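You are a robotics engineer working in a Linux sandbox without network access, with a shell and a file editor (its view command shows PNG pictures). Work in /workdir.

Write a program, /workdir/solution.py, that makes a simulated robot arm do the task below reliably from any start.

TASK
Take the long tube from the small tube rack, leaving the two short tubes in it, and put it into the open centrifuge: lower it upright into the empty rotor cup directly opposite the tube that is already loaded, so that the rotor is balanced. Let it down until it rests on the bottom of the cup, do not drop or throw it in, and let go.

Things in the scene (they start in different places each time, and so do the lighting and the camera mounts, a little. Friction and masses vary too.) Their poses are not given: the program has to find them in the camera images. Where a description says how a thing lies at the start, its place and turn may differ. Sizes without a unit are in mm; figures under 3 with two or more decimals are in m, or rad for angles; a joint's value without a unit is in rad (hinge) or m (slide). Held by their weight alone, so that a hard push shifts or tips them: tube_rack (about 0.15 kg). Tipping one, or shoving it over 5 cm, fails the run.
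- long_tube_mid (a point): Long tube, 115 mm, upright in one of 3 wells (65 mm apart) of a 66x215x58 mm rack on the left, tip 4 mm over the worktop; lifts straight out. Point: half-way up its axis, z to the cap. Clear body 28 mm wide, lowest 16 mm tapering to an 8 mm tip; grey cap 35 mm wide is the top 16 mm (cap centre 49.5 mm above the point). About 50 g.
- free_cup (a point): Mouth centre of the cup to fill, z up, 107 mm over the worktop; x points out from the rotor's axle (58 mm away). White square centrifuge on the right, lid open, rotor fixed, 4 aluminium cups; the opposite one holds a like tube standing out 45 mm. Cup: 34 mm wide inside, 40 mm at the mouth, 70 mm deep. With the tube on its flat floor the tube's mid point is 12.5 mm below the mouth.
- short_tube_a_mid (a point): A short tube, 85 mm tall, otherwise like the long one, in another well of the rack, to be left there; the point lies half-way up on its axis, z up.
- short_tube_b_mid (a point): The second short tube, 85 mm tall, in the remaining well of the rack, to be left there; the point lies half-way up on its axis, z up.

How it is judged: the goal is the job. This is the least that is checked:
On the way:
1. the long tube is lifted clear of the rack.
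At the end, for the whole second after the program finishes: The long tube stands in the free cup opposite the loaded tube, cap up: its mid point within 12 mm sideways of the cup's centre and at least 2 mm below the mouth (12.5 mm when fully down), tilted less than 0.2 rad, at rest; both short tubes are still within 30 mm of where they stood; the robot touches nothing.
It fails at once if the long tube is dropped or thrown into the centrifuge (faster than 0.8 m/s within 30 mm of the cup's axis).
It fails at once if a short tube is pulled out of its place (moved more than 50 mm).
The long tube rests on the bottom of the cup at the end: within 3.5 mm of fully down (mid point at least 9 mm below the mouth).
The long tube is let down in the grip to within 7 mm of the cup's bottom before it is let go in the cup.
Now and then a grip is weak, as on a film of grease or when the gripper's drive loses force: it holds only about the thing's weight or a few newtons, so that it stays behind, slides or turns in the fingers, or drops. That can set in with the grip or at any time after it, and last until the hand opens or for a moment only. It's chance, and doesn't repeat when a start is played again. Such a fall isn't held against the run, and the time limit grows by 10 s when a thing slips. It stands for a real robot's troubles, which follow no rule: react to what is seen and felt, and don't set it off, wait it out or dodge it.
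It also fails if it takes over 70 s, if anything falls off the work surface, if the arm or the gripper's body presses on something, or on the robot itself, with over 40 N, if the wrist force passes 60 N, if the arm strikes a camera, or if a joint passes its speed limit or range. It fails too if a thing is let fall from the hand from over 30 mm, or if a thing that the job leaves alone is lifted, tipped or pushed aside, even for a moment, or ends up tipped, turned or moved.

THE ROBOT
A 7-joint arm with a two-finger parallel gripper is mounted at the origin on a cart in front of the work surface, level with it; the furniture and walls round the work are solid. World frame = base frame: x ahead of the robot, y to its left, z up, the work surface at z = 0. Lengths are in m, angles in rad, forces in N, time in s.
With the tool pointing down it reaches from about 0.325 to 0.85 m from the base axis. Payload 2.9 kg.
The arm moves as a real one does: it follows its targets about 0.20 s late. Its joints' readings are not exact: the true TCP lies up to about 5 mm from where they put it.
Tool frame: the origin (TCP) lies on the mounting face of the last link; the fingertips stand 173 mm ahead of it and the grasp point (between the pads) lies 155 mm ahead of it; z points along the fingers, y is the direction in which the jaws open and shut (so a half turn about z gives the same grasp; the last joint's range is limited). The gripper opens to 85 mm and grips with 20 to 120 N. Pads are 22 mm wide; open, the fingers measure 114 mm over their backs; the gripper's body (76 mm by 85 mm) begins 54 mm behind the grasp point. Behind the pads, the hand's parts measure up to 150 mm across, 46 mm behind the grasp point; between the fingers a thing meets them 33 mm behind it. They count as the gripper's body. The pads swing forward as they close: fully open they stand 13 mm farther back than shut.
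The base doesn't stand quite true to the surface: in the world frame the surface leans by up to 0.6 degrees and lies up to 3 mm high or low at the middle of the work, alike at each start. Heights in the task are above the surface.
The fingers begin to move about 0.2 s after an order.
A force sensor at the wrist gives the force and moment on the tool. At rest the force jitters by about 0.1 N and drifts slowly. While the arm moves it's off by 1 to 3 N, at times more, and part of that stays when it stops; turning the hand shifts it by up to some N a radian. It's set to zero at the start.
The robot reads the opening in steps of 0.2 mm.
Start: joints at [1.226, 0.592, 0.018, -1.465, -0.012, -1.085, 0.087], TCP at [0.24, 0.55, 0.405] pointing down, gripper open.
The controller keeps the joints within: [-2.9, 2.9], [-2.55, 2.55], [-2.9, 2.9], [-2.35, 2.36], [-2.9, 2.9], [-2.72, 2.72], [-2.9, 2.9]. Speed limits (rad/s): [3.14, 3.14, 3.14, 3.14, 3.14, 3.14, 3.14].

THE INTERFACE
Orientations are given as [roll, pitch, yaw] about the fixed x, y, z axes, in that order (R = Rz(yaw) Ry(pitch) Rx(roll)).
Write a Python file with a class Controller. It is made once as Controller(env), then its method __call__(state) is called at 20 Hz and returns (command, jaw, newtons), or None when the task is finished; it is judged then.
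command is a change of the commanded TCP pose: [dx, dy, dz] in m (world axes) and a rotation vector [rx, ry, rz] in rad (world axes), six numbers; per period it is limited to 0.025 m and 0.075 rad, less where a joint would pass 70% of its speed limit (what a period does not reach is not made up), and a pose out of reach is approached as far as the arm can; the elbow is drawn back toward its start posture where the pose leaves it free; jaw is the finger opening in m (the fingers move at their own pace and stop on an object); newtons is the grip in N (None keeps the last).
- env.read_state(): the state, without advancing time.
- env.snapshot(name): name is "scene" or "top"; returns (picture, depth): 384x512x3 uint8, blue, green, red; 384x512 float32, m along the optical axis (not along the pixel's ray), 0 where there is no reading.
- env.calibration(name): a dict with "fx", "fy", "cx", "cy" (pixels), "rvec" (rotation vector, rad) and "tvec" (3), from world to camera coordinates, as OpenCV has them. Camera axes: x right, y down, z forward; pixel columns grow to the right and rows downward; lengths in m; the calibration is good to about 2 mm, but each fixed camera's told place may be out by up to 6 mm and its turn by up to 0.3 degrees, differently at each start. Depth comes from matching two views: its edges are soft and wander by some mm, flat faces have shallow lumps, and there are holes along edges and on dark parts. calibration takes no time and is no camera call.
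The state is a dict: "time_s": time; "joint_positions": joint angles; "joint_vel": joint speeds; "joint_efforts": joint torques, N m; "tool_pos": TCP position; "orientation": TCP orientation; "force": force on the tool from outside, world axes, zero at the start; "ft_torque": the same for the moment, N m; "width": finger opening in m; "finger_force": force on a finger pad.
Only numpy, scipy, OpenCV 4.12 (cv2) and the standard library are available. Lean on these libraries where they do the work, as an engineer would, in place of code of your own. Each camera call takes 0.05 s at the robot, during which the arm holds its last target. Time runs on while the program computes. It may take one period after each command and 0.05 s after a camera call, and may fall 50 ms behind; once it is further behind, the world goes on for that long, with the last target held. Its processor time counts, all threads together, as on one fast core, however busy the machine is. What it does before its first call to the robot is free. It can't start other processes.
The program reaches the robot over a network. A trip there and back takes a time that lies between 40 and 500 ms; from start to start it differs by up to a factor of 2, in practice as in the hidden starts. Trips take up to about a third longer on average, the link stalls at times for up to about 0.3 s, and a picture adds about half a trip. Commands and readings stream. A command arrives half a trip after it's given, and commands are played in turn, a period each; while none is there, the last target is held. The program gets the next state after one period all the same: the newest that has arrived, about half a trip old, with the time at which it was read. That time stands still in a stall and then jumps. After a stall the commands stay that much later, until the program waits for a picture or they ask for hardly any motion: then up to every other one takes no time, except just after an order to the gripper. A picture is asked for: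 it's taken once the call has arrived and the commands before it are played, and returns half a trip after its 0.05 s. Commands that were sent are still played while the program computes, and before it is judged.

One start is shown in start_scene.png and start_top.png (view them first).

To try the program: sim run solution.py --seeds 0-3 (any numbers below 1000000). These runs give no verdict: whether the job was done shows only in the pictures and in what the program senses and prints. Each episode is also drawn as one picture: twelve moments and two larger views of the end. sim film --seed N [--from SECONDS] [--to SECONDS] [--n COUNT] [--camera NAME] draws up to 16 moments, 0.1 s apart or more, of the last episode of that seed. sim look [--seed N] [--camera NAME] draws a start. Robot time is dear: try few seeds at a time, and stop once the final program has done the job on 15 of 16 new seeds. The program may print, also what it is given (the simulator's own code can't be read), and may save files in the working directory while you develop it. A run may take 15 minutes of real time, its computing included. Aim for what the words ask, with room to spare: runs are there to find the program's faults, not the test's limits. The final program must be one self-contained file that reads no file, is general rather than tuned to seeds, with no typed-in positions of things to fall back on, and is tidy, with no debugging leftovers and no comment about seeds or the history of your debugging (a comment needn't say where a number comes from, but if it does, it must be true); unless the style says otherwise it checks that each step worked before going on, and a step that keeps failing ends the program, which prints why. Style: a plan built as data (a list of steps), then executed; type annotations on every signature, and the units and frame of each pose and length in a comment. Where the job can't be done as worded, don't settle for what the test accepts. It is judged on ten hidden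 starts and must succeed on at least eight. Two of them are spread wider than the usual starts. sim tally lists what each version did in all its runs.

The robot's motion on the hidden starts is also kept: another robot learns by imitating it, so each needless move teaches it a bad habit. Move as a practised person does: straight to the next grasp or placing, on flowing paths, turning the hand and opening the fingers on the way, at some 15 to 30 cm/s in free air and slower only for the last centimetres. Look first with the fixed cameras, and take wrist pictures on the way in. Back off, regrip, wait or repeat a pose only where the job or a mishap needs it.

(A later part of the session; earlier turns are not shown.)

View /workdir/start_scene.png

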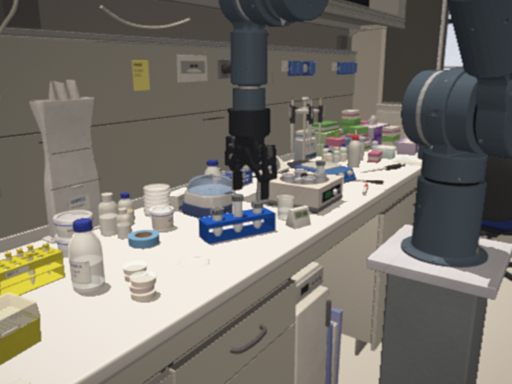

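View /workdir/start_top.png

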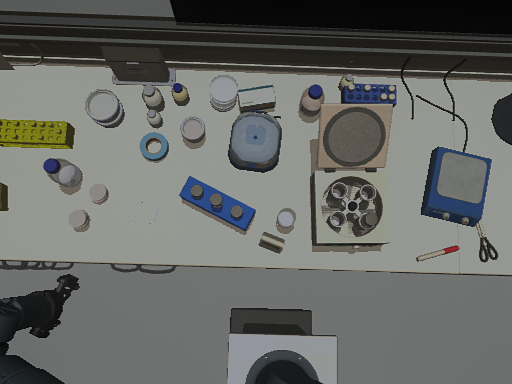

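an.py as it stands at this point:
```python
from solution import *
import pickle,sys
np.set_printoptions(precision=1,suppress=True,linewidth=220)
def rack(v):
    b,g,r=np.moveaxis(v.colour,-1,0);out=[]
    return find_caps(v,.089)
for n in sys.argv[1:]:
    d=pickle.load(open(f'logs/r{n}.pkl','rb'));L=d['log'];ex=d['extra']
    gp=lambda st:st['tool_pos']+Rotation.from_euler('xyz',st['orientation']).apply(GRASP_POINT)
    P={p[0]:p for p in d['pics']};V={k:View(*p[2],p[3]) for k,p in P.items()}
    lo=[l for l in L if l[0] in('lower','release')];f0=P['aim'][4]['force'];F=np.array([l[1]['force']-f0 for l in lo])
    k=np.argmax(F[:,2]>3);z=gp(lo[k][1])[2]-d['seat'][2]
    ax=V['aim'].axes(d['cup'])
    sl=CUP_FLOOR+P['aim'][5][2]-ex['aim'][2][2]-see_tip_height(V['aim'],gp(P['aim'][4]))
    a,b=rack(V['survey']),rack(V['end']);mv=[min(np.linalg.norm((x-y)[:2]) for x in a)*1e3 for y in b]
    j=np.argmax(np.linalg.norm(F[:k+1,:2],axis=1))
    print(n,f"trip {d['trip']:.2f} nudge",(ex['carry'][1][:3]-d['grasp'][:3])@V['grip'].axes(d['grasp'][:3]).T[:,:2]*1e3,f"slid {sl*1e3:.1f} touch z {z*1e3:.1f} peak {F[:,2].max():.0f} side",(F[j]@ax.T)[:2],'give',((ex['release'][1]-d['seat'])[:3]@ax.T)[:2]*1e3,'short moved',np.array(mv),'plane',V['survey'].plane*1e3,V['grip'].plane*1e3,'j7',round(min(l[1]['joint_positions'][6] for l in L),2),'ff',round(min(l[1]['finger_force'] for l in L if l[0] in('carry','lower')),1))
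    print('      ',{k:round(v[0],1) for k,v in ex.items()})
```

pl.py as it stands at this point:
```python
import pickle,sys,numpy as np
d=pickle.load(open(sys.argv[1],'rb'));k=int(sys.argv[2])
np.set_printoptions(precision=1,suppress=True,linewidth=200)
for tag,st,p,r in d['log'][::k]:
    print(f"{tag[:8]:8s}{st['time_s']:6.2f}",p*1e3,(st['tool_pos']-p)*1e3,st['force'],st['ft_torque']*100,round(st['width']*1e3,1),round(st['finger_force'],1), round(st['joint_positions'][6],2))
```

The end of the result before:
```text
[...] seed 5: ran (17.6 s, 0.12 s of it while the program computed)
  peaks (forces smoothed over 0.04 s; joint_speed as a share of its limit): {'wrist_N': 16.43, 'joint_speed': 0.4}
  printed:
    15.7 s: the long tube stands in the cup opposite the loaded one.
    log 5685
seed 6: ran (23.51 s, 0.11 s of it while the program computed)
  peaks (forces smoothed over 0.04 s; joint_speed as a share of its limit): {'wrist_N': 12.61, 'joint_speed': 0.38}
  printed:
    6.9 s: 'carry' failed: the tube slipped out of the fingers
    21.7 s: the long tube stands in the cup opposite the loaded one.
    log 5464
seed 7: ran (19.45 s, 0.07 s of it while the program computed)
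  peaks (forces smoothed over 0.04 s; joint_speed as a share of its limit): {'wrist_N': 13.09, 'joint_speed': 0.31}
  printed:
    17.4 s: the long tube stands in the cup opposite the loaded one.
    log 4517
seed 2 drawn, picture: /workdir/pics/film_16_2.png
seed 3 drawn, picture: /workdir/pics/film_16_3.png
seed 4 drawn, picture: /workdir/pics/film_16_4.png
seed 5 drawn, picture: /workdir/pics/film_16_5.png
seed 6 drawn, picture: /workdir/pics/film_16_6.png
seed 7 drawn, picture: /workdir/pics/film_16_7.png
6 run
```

```bash
cd /workdir; python3 an.py 5376 5024 4624 5685 5464 4517; python3 pl.py logs/r5464.pkl 3 | cut -c1-130 | sed -n '15,170p'
```

View /workdir/pics/film_16_6.png

```text
5376 trip 0.28 nudge [-3.  -0.9] slid -2.8 touch z -2.5 peak 16 side [4.1 2.7] give [4.8 2.8] short moved [3.1 3.7] plane [-0.5  5.7  7.4] [ 13.7   7.6 -12.9] j7 -2.48 ff 20.0
       {'survey': 0.0, 'reach': 0.3, 'grip': 4.2, 'carry': 5.6, 'aim': 9.1, 'lower': 9.5, 'release': 13.9, 'check': 15.6}
5024 trip 0.45 nudge [ 5.2 -3.9] slid 0.0 touch z -1.3 peak 9 side [1.4 3.1] give [1.8 3.4] short moved [2.5 1.4 2.2] plane [-3.2 -0.7  9.3] [ 5.7 -0.8  2.4] j7 -2.51 ff 20.0
       {'survey': 0.0, 'reach': 0.5, 'grip': 4.7, 'carry': 6.7, 'aim': 10.6, 'lower': 11.3, 'release': 15.3, 'check': 17.4}
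4624 trip 0.42 nudge [3.9 1.7] slid -4.4 touch z 39.5 peak 12 side [3.9 0.3] give [5.5 2. ] short moved [0.7 3.6 2.8] plane [-4.   3.7  1.6] [14.4  4.5 -4. ] j7 -2.5 ff 13.6
       {'survey': 0.0, 'reach': 0.4, 'grip': 4.4, 'carry': 6.3, 'aim': 10.0, 'lower': 10.7, 'release': 15.9, 'check': 17.7}
5685 trip 0.48 nudge [ 0.7 -0.7] slid -1.3 touch z 1.3 peak 17 side [6.2 3.2] give [3.4 2.1] short moved [13.7  3.5  3.4] plane [-2.8  2.8 -1.1] [11.9  2.  -3.1] j7 -2.54 ff 5.6
       {'survey': 0.0, 'reach': 0.5, 'grip': 4.4, 'carry': 6.1, 'aim': 9.9, 'lower': 10.4, 'release': 13.4, 'check': 15.2}
5464 trip 0.27 nudge [ 0. -1.] slid -2.0 touch z -2.2 peak 14 side [-1.2  1.6] give [0.7 0.7] short moved [1.9 3.2] plane [0.5 0.5 2.5] [7.4 4.1 1.3] j7 -2.52 ff 0.0
       {'survey': 0.0, 'reach': 7.8, 'grip': 9.5, 'carry': 10.8, 'aim': 14.8, 'lower': 15.4, 'release': 19.5, 'check': 21.3}
4517 trip 0.37 nudge [0.2 1.8] slid -2.3 touch z -2.4 peak 14 side [1.7 0.4] give [ 0. -0.] short moved [2.2 1.7] plane [ 4.8  4.1 -1.2] [10.3  4.2 -7.3] j7 -2.37 ff 13.9
       {'survey': 0.0, 'reach': 0.4, 'grip': 4.7, 'carry': 6.4, 'aim': 9.8, 'lower': 10.3, 'release': 15.1, 'check': 16.9}
reach     2.41 [462.  279.3 430.1] [-28.8  32.   48.6] [-4.3  0.6 -1.2] [-4.8 10.1 -4.6] 70.1 0.0 -1.32
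reach     2.58 [462.  279.3 412.1] [-11.1   8.9  69.4] [-3.3 -1.7  1.6] [-8.1  9.8 -3.4] 70.1 0.0 -1.46
reach     2.72 [462.  279.3 394.1] [-5.   2.7 85.9] [-4.2 -0.8  0.6] [-8.8 13.9 -3.7] 70.1 0.0 -1.51
reach     2.88 [462.  279.3 376.1] [-1.5  2.1 83. ] [-5.8 -0.7 -0.5] [-1.9 16.4 -2.7] 70.1 0.0 -1.53
reach     3.02 [462.  279.3 358.1] [ 1.3 -1.9 78.7] [-6.1 -0.5 -0.3] [-1.7 15.2 -3.5] 70.1 0.0 -1.53
reach     3.18 [462.  279.3 340.1] [ 2.1 -2.3 77.4] [-4.2  0.4  1.9] [-3.1 13.1 -2.5] 70.1 0.0 -1.54
reach     3.33 [462.  279.3 322.1] [ 1.  -0.8 77.3] [-5.1 -0.1  0.7] [-2.2 16.2 -3.9] 70.1 0.0 -1.54
reach     3.48 [462.  279.3 304.1] [ 0.6 -0.2 78.2] [-5.7 -0.1  0.6] [-2.1 14.9 -3.5] 70.1 0.0 -1.54
reach     3.62 [462.  279.3 286.3] [ 0.4  0.  77.8] [-6.  -0.9  1.1] [-2.  15.3 -4.5] 70.1 0.0 -1.55
reach     3.78 [462.  279.3 272.5] [ 0.4  0.1 72.6] [-6.1 -0.1  0.5] [-1.9 16.1 -3.9] 70.1 0.0 -1.55
reach     3.90 [462.  279.3 266.7] [ 0.4  0.1 64.4] [-5.4  0.  -0. ] [-2.3 15.1 -2.9] 70.1 0.0 -1.55
reach     4.08 [462.  279.3 266. ] [ 0.4  0.1 44.1] [-6.3 -1.2  0.4] [-2.3 14.7 -2.7] 70.1 0.0 -1.55
reach     4.22 [462.  279.3 266. ] [ 0.3  0.1 26.2] [-4.6 -0.7  0.8] [-2.9 15.1 -3.7] 70.1 0.0 -1.56
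grip      4.38 [462.2 279.6 266. ] [-0.1 -0.4 10.1] [-5.1  0.2  0. ] [-1.8 15.9 -3.5] 70.1 0.0 -1.56
grip      5.15 [464.2 282.5 266. ] [-2.7 -3.8 -0.6] [-5.5 -0.5 -0.3] [-2.9 15.9 -3.7] 70.1 0.0 -1.57
grip      5.31 [464.4 282.8 266. ] [-2.9 -4.1 -0.7] [-5.4 -0.7  0.1] [-2.  16.5 -3.7] 70.1 0.0 -1.57
grip      5.46 [464.4 282.8 266. ] [-3.1 -4.1 -1. ] [-5.3 -0.8  0.5] [-3.  15.2 -3.2] 70.1 0.0 -1.57
grip      5.62 [464.4 282.8 266. ] [-1.2 -1.6 -1.3] [-4.8  0.1  0.9] [-2.5 13.1 -3.7] 70.1 0.0 -1.57
grip      5.76 [464.4 282.8 266. ] [ 0.5  0.  -0.9] [-5.9 -0.2  0.3] [-1.1 15.1 -3. ] 64.2 0.0 -1.57
grip      5.92 [464.4 282.8 266. ] [ 0.7  0.2 -0.5] [-5.1 -0.5  0.1] [-2.1 14.7 -3.2] 40.6 0.0 -1.57
carry     6.05 [464.4 282.8 268.1] [ 0.4 -0.  -2.4] [-5.4 -0.4  1. ] [ 0.3 13.1 -2.5] 34.3 20.2 -1.57
carry     6.21 [464.4 282.8 281.2] [  0.3  -0.1 -15.5] [-5.3 -0.4  0.3] [-0.2 12.5 -3.2] 34.3 20.1 -1.57
carry     6.33 [464.4 282.8 307.7] [  0.2  -0.1 -42.1] [-5.3 -0.4 -0.2] [-2.1 16.7 -2.5] 34.9 1.7 -1.57
carry     6.50 [464.4 282.8 338.8] [ -0.   -0.3 -72.7] [-5.4 -0.3 -0.4] [ 0.6 12.2 -2.8] 34.9 1.7 -1.58
carry     6.66 [464.4 282.8 370. ] [ -1.3  -1.1 -99.4] [-6.2 -0.5 -1.9] [ 4.2  9.  -3. ] 35.2 1.7 -1.58
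carry     6.81 [464.4 282.6 401.1] [  -0.4   -0.4 -105. ] [-3.6 -0.6  2.3] [-1.  13.4 -3.1] 34.7 0.6 -1.58
carry     6.97 [464.6 281.2 423.3] [ -0.3   1.5 -94.7] [-4.9 -0.9  1.6] [-2.2 15.4 -3. ] 10.9 0.0 -1.58
carry     7.12 [464.6 281.  425.8] [ -0.6   1.9 -66.4] [-6.   0.4  0.7] [-2.7 15.  -3.6] 0.0 0.0 -1.58
carry     7.27 [464.6 281.  425.8] [ -1.    2.  -35.5] [-5.6  0.1 -0.3] [-2.5 14.4 -2.2] 0.0 0.0 -1.57
reach     7.82 [464.6 281.  425. ] [-0.8  0.8 -0.9] [-5.1 -0.5  0.1] [-1.6 15.3 -2.4] 35.8 0.0 -1.57
reach     7.97 [464.3 280.8 414.4] [-0.3  1.   9.9] [-5.4 -0.6  0.1] [-1.2 14.5 -3.4] 59.3 0.0 -1.57
reach     8.08 [463.5 280.3 386. ] [ 0.6  1.2 39.1] [-5.4 -0.8 -0.1] [-0.4 14.7 -2.8] 69.9 0.0 -1.57
reach     8.28 [462.6 279.7 350.5] [ 1.9  1.  74.9] [-5.4 -0.6 -0.1] [-2.9 15.9 -3.4] 70.1 0.0 -1.57
reach     8.43 [462.1 279.4 322.7] [  4.    2.3 101.4] [-4.8  1.   2.5] [ 0.5 10.  -2.6] 70.1 0.0 -1.57
reach     8.57 [462.  279.3 302.8] [ 3.9  2.1 98.3] [-5.6  0.5  0.4] [-3.4 17.2 -2.7] 70.1 0.0 -1.57
reach     8.72 [462.  279.3 285.1] [ 4.4  0.8 82.4] [-5.4 -1.4  2. ] [-4.6 13.4 -2.3] 70.1 0.0 -1.58
reach     8.86 [462.  279.3 271.7] [ 3.8  0.4 66.8] [-5.8 -0.9  0.2] [-3.4 15.4 -3.7] 70.1 0.0 -1.58
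reach     9.00 [462.  279.3 266.5] [ 3.7  0.4 50.2] [-4.7  0.2  1. ] [-2.3 15.4 -2.8] 70.1 0.0 -1.58
reach     9.16 [462.  279.3 266. ] [ 3.2  0.2 29.6] [-5.6 -0.4  0.8] [-0.4 16.5 -2.9] 70.1 0.0 -1.59
reach     9.29 [462.  279.3 266. ] [ 2.2 -1.4 13.5] [-4.8 -0.8 -0.2] [-3.4 14.9 -4.7] 70.1 0.0 -1.59
grip      9.46 [462.  279.4 266. ] [ 1.1 -1.   2.7] [-5.5 -0.6 -0.4] [-2.4 16.1 -3.5] 70.1 0.0 -1.59
grip     10.03 [461.5 280.1 266. ] [ 0.7 -0.9 -0.1] [-5.  -0.5 -0. ] [-2.2 14.9 -3.2] 70.1 0.0 -1.59
grip     10.19 [461.4 280.1 266. ] [ 0.8 -1.  -0.2] [-5.4 -0.5  0.3] [-2.6 14.5 -3.1] 70.1 0.0 -1.59
grip     10.32 [461.4 280.1 266. ] [ 0.8 -1.1 -0.3] [-5.5 -0.5  0. ] [-1.9 15.4 -2.9] 70.1 0.0 -1.59
grip     10.48 [461.4 280.1 266. ] [ 0.2 -0.3 -0.4] [-5.4  0.   0.2] [-0.4 15.1 -2.3] 70.1 0.0 -1.59
grip     10.63 [461.4 280.1 266. ] [-0.1 -0.2 -0.4] [-5.4 -0.6  0.2] [-2.1 14.6 -2.7] 61.9 0.0 -1.59
grip     10.79 [461.4 280.1 266. ] [-0.1 -0.3 -0.5] [-5.2 -0.4  0.2] [ 2.  11.  -3.8] 38.1 0.1 -1.59
carry    10.93 [461.4 280.1 268.1] [-0.  -0.3 -2.5] [-5.3 -0.3  2.1] [ 2.7 11.7 -3.2] 34.3 20.0 -1.59
carry    11.09 [461.4 280.1 281.2] [ -0.1  -0.4 -15.6] [-5.2 -0.   0.8] [ 6.8  2.5 -3.5] 34.3 20.0 -1.6
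carry    11.24 [461.4 280.1 307.7] [ -0.3  -0.5 -42.1] [-5.1 -0.4  0.1] [ 5.5  2.9 -3.5] 34.3 19.9 -1.6
carry    11.37 [461.4 280.1 338.8] [ -0.4  -0.6 -73.1] [-5.1 -0.4 -0.7] [ 5.3  7.7 -3.8] 34.3 20.0 -1.6
carry    11.53 [461.4 280.1 370. ] [  -2.7   -2.1 -100.3] [-5.8 -0.7 -1.9] [-5.3 20.1 -3.4] 34.3 20.0 -1.6
carry    11.69 [461.6 278.8 400.1] [  -1.1    0.8 -100. ] [-2.4 -1.1 -1.1] [-6.1 17.5 -3.2] 34.3 20.1 -1.6
carry    11.82 [462.6 266.5 421.4] [ -2.3  13.6 -94. ] [-3.9 -1.5  0.3] [-1.8 15.6 -4.6] 34.3 20.1 -1.59
carry    11.99 [465.1 236.7 428.7] [ -4.9  43.6 -67.2] [-5.8 -2.3  0. ] [-1.4 14.2 -2.7] 34.3 20.1 -1.59
carry    12.12 [468.3 198.5 429.2] [ -8.4  81.5 -41.8] [-5.1 -0.8  0.4] [-2.4 14.4 -3. ] 34.3 20.1 -1.59
carry    12.22 [471.6 159.6 429.2] [-12.9 118.6 -25.2] [-5.8  1.2  0.3] [ 8.6 18.2 -4. ] 34.3 20.1 -1.59
carry    12.41 [474.8 120.7 429.2] [-10.2 131.7  -4. ] [-6.   0.5  0.8] [ 5.4 14.1 -2.2] 34.3 20.1 -1.63
carry    12.58 [478.1  81.9 429.2] [ -9.2 136.8   1.6] [-4.9 -2.  -0.5] [-6.4 16.1 -2.9] 34.3 20.1 -1.68
carry    12.73 [481.4  43.  429.2] [-12.1 150.1  -0.2] [-7.7 -0.8 -1.2] [ 2.7 15.5 -4.1] 34.3 20.1 -1.73
carry    12.88 [484.6   4.2 429.2] [-13.4 153.8   0.2] [-8.3 -0.3 -0.3] [-2.3 19.  -3.4] 34.3 20.1 -1.79
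carry    13.02 [487.9 -34.7 429.2] [-13.3 156.7   0.6] [-4.5 -0.8 -1.9] [-1.  14.  -3.4] 34.3 20.1 -1.85
carry    13.18 [491.2 -73.6 429.2] [-13.2 154.8   0.7] [-4.2  0.7 -1.3] [-2.1 14.6 -3.3] 34.3 20.1 -1.93
carry    13.31 [ 494.4 -112.4  429.2] [-13.7 159.3   0.8] [-4.6 -2.5 -1.8] [-1.  11.6 -3.9] 34.3 20.1 -1.99
carry    13.47 [ 497.7 -151.3  429.2] [-16.  156.9   1.3] [-6.  -1.  -0.7] [-1.7 12.5 -3.3] 34.3 20.1 -2.07
carry    13.64 [ 501.  -190.2  429.2] [-16.7 150.6   3.2] [-4.   0.1 -1.1] [-1.8 13.4 -3.5] 34.3 20.1 -2.16
carry    13.78 [ 504.3 -229.   429.2] [-15.7 155.2   3.1] [-5.  -0.2  1.3] [-1.   7.7 -4.2] 34.3 20.1 -2.22
carry    13.93 [ 507.3 -265.   427.9] [-16.2 149.1   4.6] [-4.8 -0.5 -2.2] [-0.2 14.2 -3.5] 34.3 20.1 -2.29
carry    14.07 [ 509.1 -286.9  420.1] [-16.5 134.8  12.9] [-5.6 -1.  -0.3] [-4.4 16.8 -4.1] 34.3 20.1 -2.34
carry    14.20 [ 509.6 -292.4  407.5] [-14.  106.7  25.3] [-4.3  0.3  1.2] [-0.7 12.8 -4.1] 34.3 20.1 -2.39
carry    14.39 [ 509.6 -292.6  400.2] [-9.7 59.  32. ] [-6.6 -1.   0.2] [-4.4 13.4 -4.3] 34.3 20.1 -2.45
carry    14.54 [ 509.6 -292.6  399. ] [-7.2 25.8 30.2] [-4.2 -0.9  0.3] [-8.9 11.7 -3.3] 34.3 20.1 -2.49
carry    14.59 [ 509.6 -292.6  399. ] [-6.7 17.6 27.9] [-3.5 -0.9  0.4] [-11.    9.3  -3.2] 34.3 20.1 -2.5
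lower    14.83 [ 509.6 -292.6  398.8] [-2.3  2.5  9.3] [-4.3 -0.9 -0.9] [-5.7  6.7 -3.7] 34.3 20.2 -2.52
lower    15.51 [ 509.6 -292.6  391.8] [ 0.3 -0.2  6.3] [-4.3 -0.2 -0.4] [-1.7 11.8 -3.7] 34.3 20.1 -2.51
lower    15.69 [ 509.6 -292.6  376.8] [ 0.2 -0.2 21.2] [-4.6 -0.1 -0.1] [-1.  11.9 -3.3] 34.3 20.1 -2.51
lower    15.84 [ 509.6 -292.6  366.9] [ 0.3 -0.2 30.2] [-4.3 -0.3 -0.5] [-1.4 12.2 -3.1] 34.3 20.1 -2.51
lower    15.98 [ 509.6 -292.6  359.4] [ 0.4 -0.3 33.9] [-4.1  0.   0.3] [-1.9 12.  -3.8] 34.3 20.1 -2.51
lower    16.13 [ 509.6 -292.6  351.9] [ 0.1 -0.1 27.3] [-5.5 -0.4  0.6] [-1.8 12.9 -3.9] 34.3 20.1 -2.51
lower    16.27 [ 509.6 -292.6  344.4] [ 0.  -0.  23.2] [-4.2 -0.9 -1.5] [-1.3 11.5 -4.5] 34.3 20.1 -2.51
lower    16.42 [ 509.6 -292.6  336.9] [ 0.2 -0.2 23.9] [-3.8  0.1 -0.8] [-2.  12.3 -4.1] 34.3 20.1 -2.51
lower    16.59 [ 509.6 -292.6  329.4] [ 0.3 -0.2 23.7] [-4.  0. -1.] [-1.1 12.4 -3.3] 34.3 20.1 -2.51
lower    16.73 [ 509.6 -292.6  321.9] [ 0.3 -0.2 24.2] [-4.  -0.5 -0.9] [-2.7 11.1 -4.4] 34.3 20.1 -2.51
lower    16.88 [ 509.6 -292.6  314.4] [ 0.3 -0.2 24.4] [-4.2  1.1  0.4] [-4.7  6.9 -5.1] 34.3 20.2 -2.5
lower    17.02 [ 509.6 -292.6  307. ] [ 0.3 -0.2 24.3] [-4.9 -1.6 -0.9] [-6.9  5.4 -3.9] 34.3 20.2 -2.5
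lower    17.05 [ 509.6 -292.6  302.5] [ 0.3 -0.2 27.7] [-4.8 -1.2 -0.5] [-7.1  4.  -3.8] 34.3 20.2 -2.5
lower    17.32 [ 509.6 -292.6  301.9] [ 0.3 -0.2 15. ] [-4.9  0.1 -1.2] [-7.1 -0.4 -4.1] 34.3 20.2 -2.5
lower    17.49 [ 509.7 -292.6  301.4] [ 0.3 -0.2  9.7] [-2.9 -0.1 -0.3] [-6.6 -4.8 -4.5] 34.3 20.2 -2.5
lower    17.64 [ 509.7 -292.6  301. ] [ 0.2 -0.1  4.6] [-4.  -0.1 -0.7] [ -3.6 -14.2  -5. ] 34.3 20.2 -2.5
lower    17.79 [ 509.9 -292.6  300.5] [0.1 0.  1.7] [-2.9 -0.1 -0.2] [ -2.7 -29.   -4.7] 34.3 20.3 -2.5
lower    17.94 [ 510.1 -292.7  300.1] [-0.2 -0.   1.6] [-3.1 -0.4 -0.3] [ -0.4 -26.7  -3.8] 34.3 20.3 -2.5
lower    18.08 [ 510.3 -292.8  299.7] [-0.3  0.   1.6] [-3.2 -0.2 -0.2] [ -0.7 -25.5  -4.8] 34.3 20.3 -2.5
lower    18.24 [ 510.4 -292.8  299.2] [-0.5  0.   1.7] [-3.5 -0.1 -0.3] [ -1.9 -22.4  -4.7] 34.3 20.3 -2.5
lower    18.39 [ 510.5 -292.9  298.8] [-0.4 -0.   1.9] [-3.6 -0.2 -0.1] [ -2.3 -11.   -4.8] 34.3 20.2 -2.5
lower    18.53 [ 510.5 -292.9  298.4] [-0.3 -0.   1. ] [-3.4  0.2 -0.2] [ -2.9 -19.2  -4.5] 34.3 20.3 -2.49
lower    18.67 [ 510.6 -292.9  297.9] [-0.2 -0.   0.9] [-3.6 -0.2 -0.2] [ -1.9 -13.3  -4.6] 34.3 20.2 -2.49
lower    18.83 [ 510.6 -292.9  297.5] [-0.1 -0.1  1.1] [-4.  -0.  -0.2] [-2.6 -4.3 -4.5] 34.3 20.2 -2.49
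lower    18.97 [ 510.6 -292.9  297.1] [-0.1 -0.1  1.3] [-4.4 -0.1 -0.3] [-1.9  2.  -4.7] 34.3 20.2 -2.49
lower    19.13 [ 510.6 -292.9  296.6] [-0.  -0.2  1.5] [-4.7 -0.2 -0.3] [-1.5 10.3 -4.2] 34.3 20.2 -2.49
lower    19.28 [ 510.6 -292.9  296.2] [ 0.1 -0.2  1.7] [-4.5 -0.  -0.4] [-0.8 10.9 -3.4] 34.3 20.2 -2.49
lower    19.44 [ 510.6 -292.9  295.8] [ 0.2 -0.2  1.7] [-4.4 -0.3  0.1] [-1.6 11.  -3.4] 34.3 20.2 -2.49
release  19.59 [ 510.6 -292.9  295.6] [ 0.3 -0.4  1.2] [-4.6 -0.1  6.7] [ 3.1 18.3 -3.5] 34.3 20.6 -2.49
release  19.73 [ 510.6 -292.9  295.6] [ 0.5 -0.7  1.2] [-4.9 -0.3  7.3] [ 0.  28.9 -3.2] 34.3 20.6 -2.49
release  19.88 [ 510.6 -292.9  295.6] [ 0.6 -0.9  1.2] [-5.2 -0.4  8.9] [-0.3 37.4 -3. ] 34.3 20.6 -2.49
release  20.04 [ 510.6 -292.9  295.6] [ 0.5 -0.9  1.1] [-5.   0.2 13.3] [ 6.6 28.  -3. ] 34.3 20.9 -2.49
release  20.15 [ 510.6 -292.9  296.2] [ 0.1 -0.1 -1.1] [-4.5  0.8  0.2] [ 2.3 13.6 -3.3] 45.1 0.0 -2.49
release  20.33 [ 510.6 -292.9  303.6] [-0.1  0.  -8.9] [-5.  -0.   0.2] [-1.4 13.  -3.5] 58.0 0.0 -2.49
release  20.49 [ 510.6 -292.9  323.5] [  0.1  -0.1 -28.7] [-4.9  0.2  0.6] [-1.9 13.2 -4.6] 58.0 0.0 -2.49
release  20.63 [ 510.6 -292.9  347.7] [  0.2  -0.2 -52.9] [-4.9 -0.3  0.6] [-2.2 12.5 -4.7] 58.0 0.0 -2.48
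release  20.77 [ 510.6 -292.9  362.1] [  0.3  -0.2 -67.4] [-4.5 -0.3  0.5] [-2.6 12.2 -4.4] 58.0 0.0 -2.48
release  20.93 [ 510.6 -292.9  365.5] [ -3.1   1.3 -63.1] [-5.7  0.6 -0.2] [ 2.3 20.2 -4.1] 58.0 0.0 -2.48
release  21.07 [ 510.6 -292.9  365.6] [ -1.3   0.3 -38.8] [-4.3 -0.4  0.2] [-1.4 11.2 -3.2] 58.0 0.0 -2.48
release  21.24 [ 510.6 -292.9  365.6] [  0.   -0.2 -11.4] [-4.6  1.1  0.3] [-1.1 11.5 -3.8] 58.0 0.0 -2.48
```

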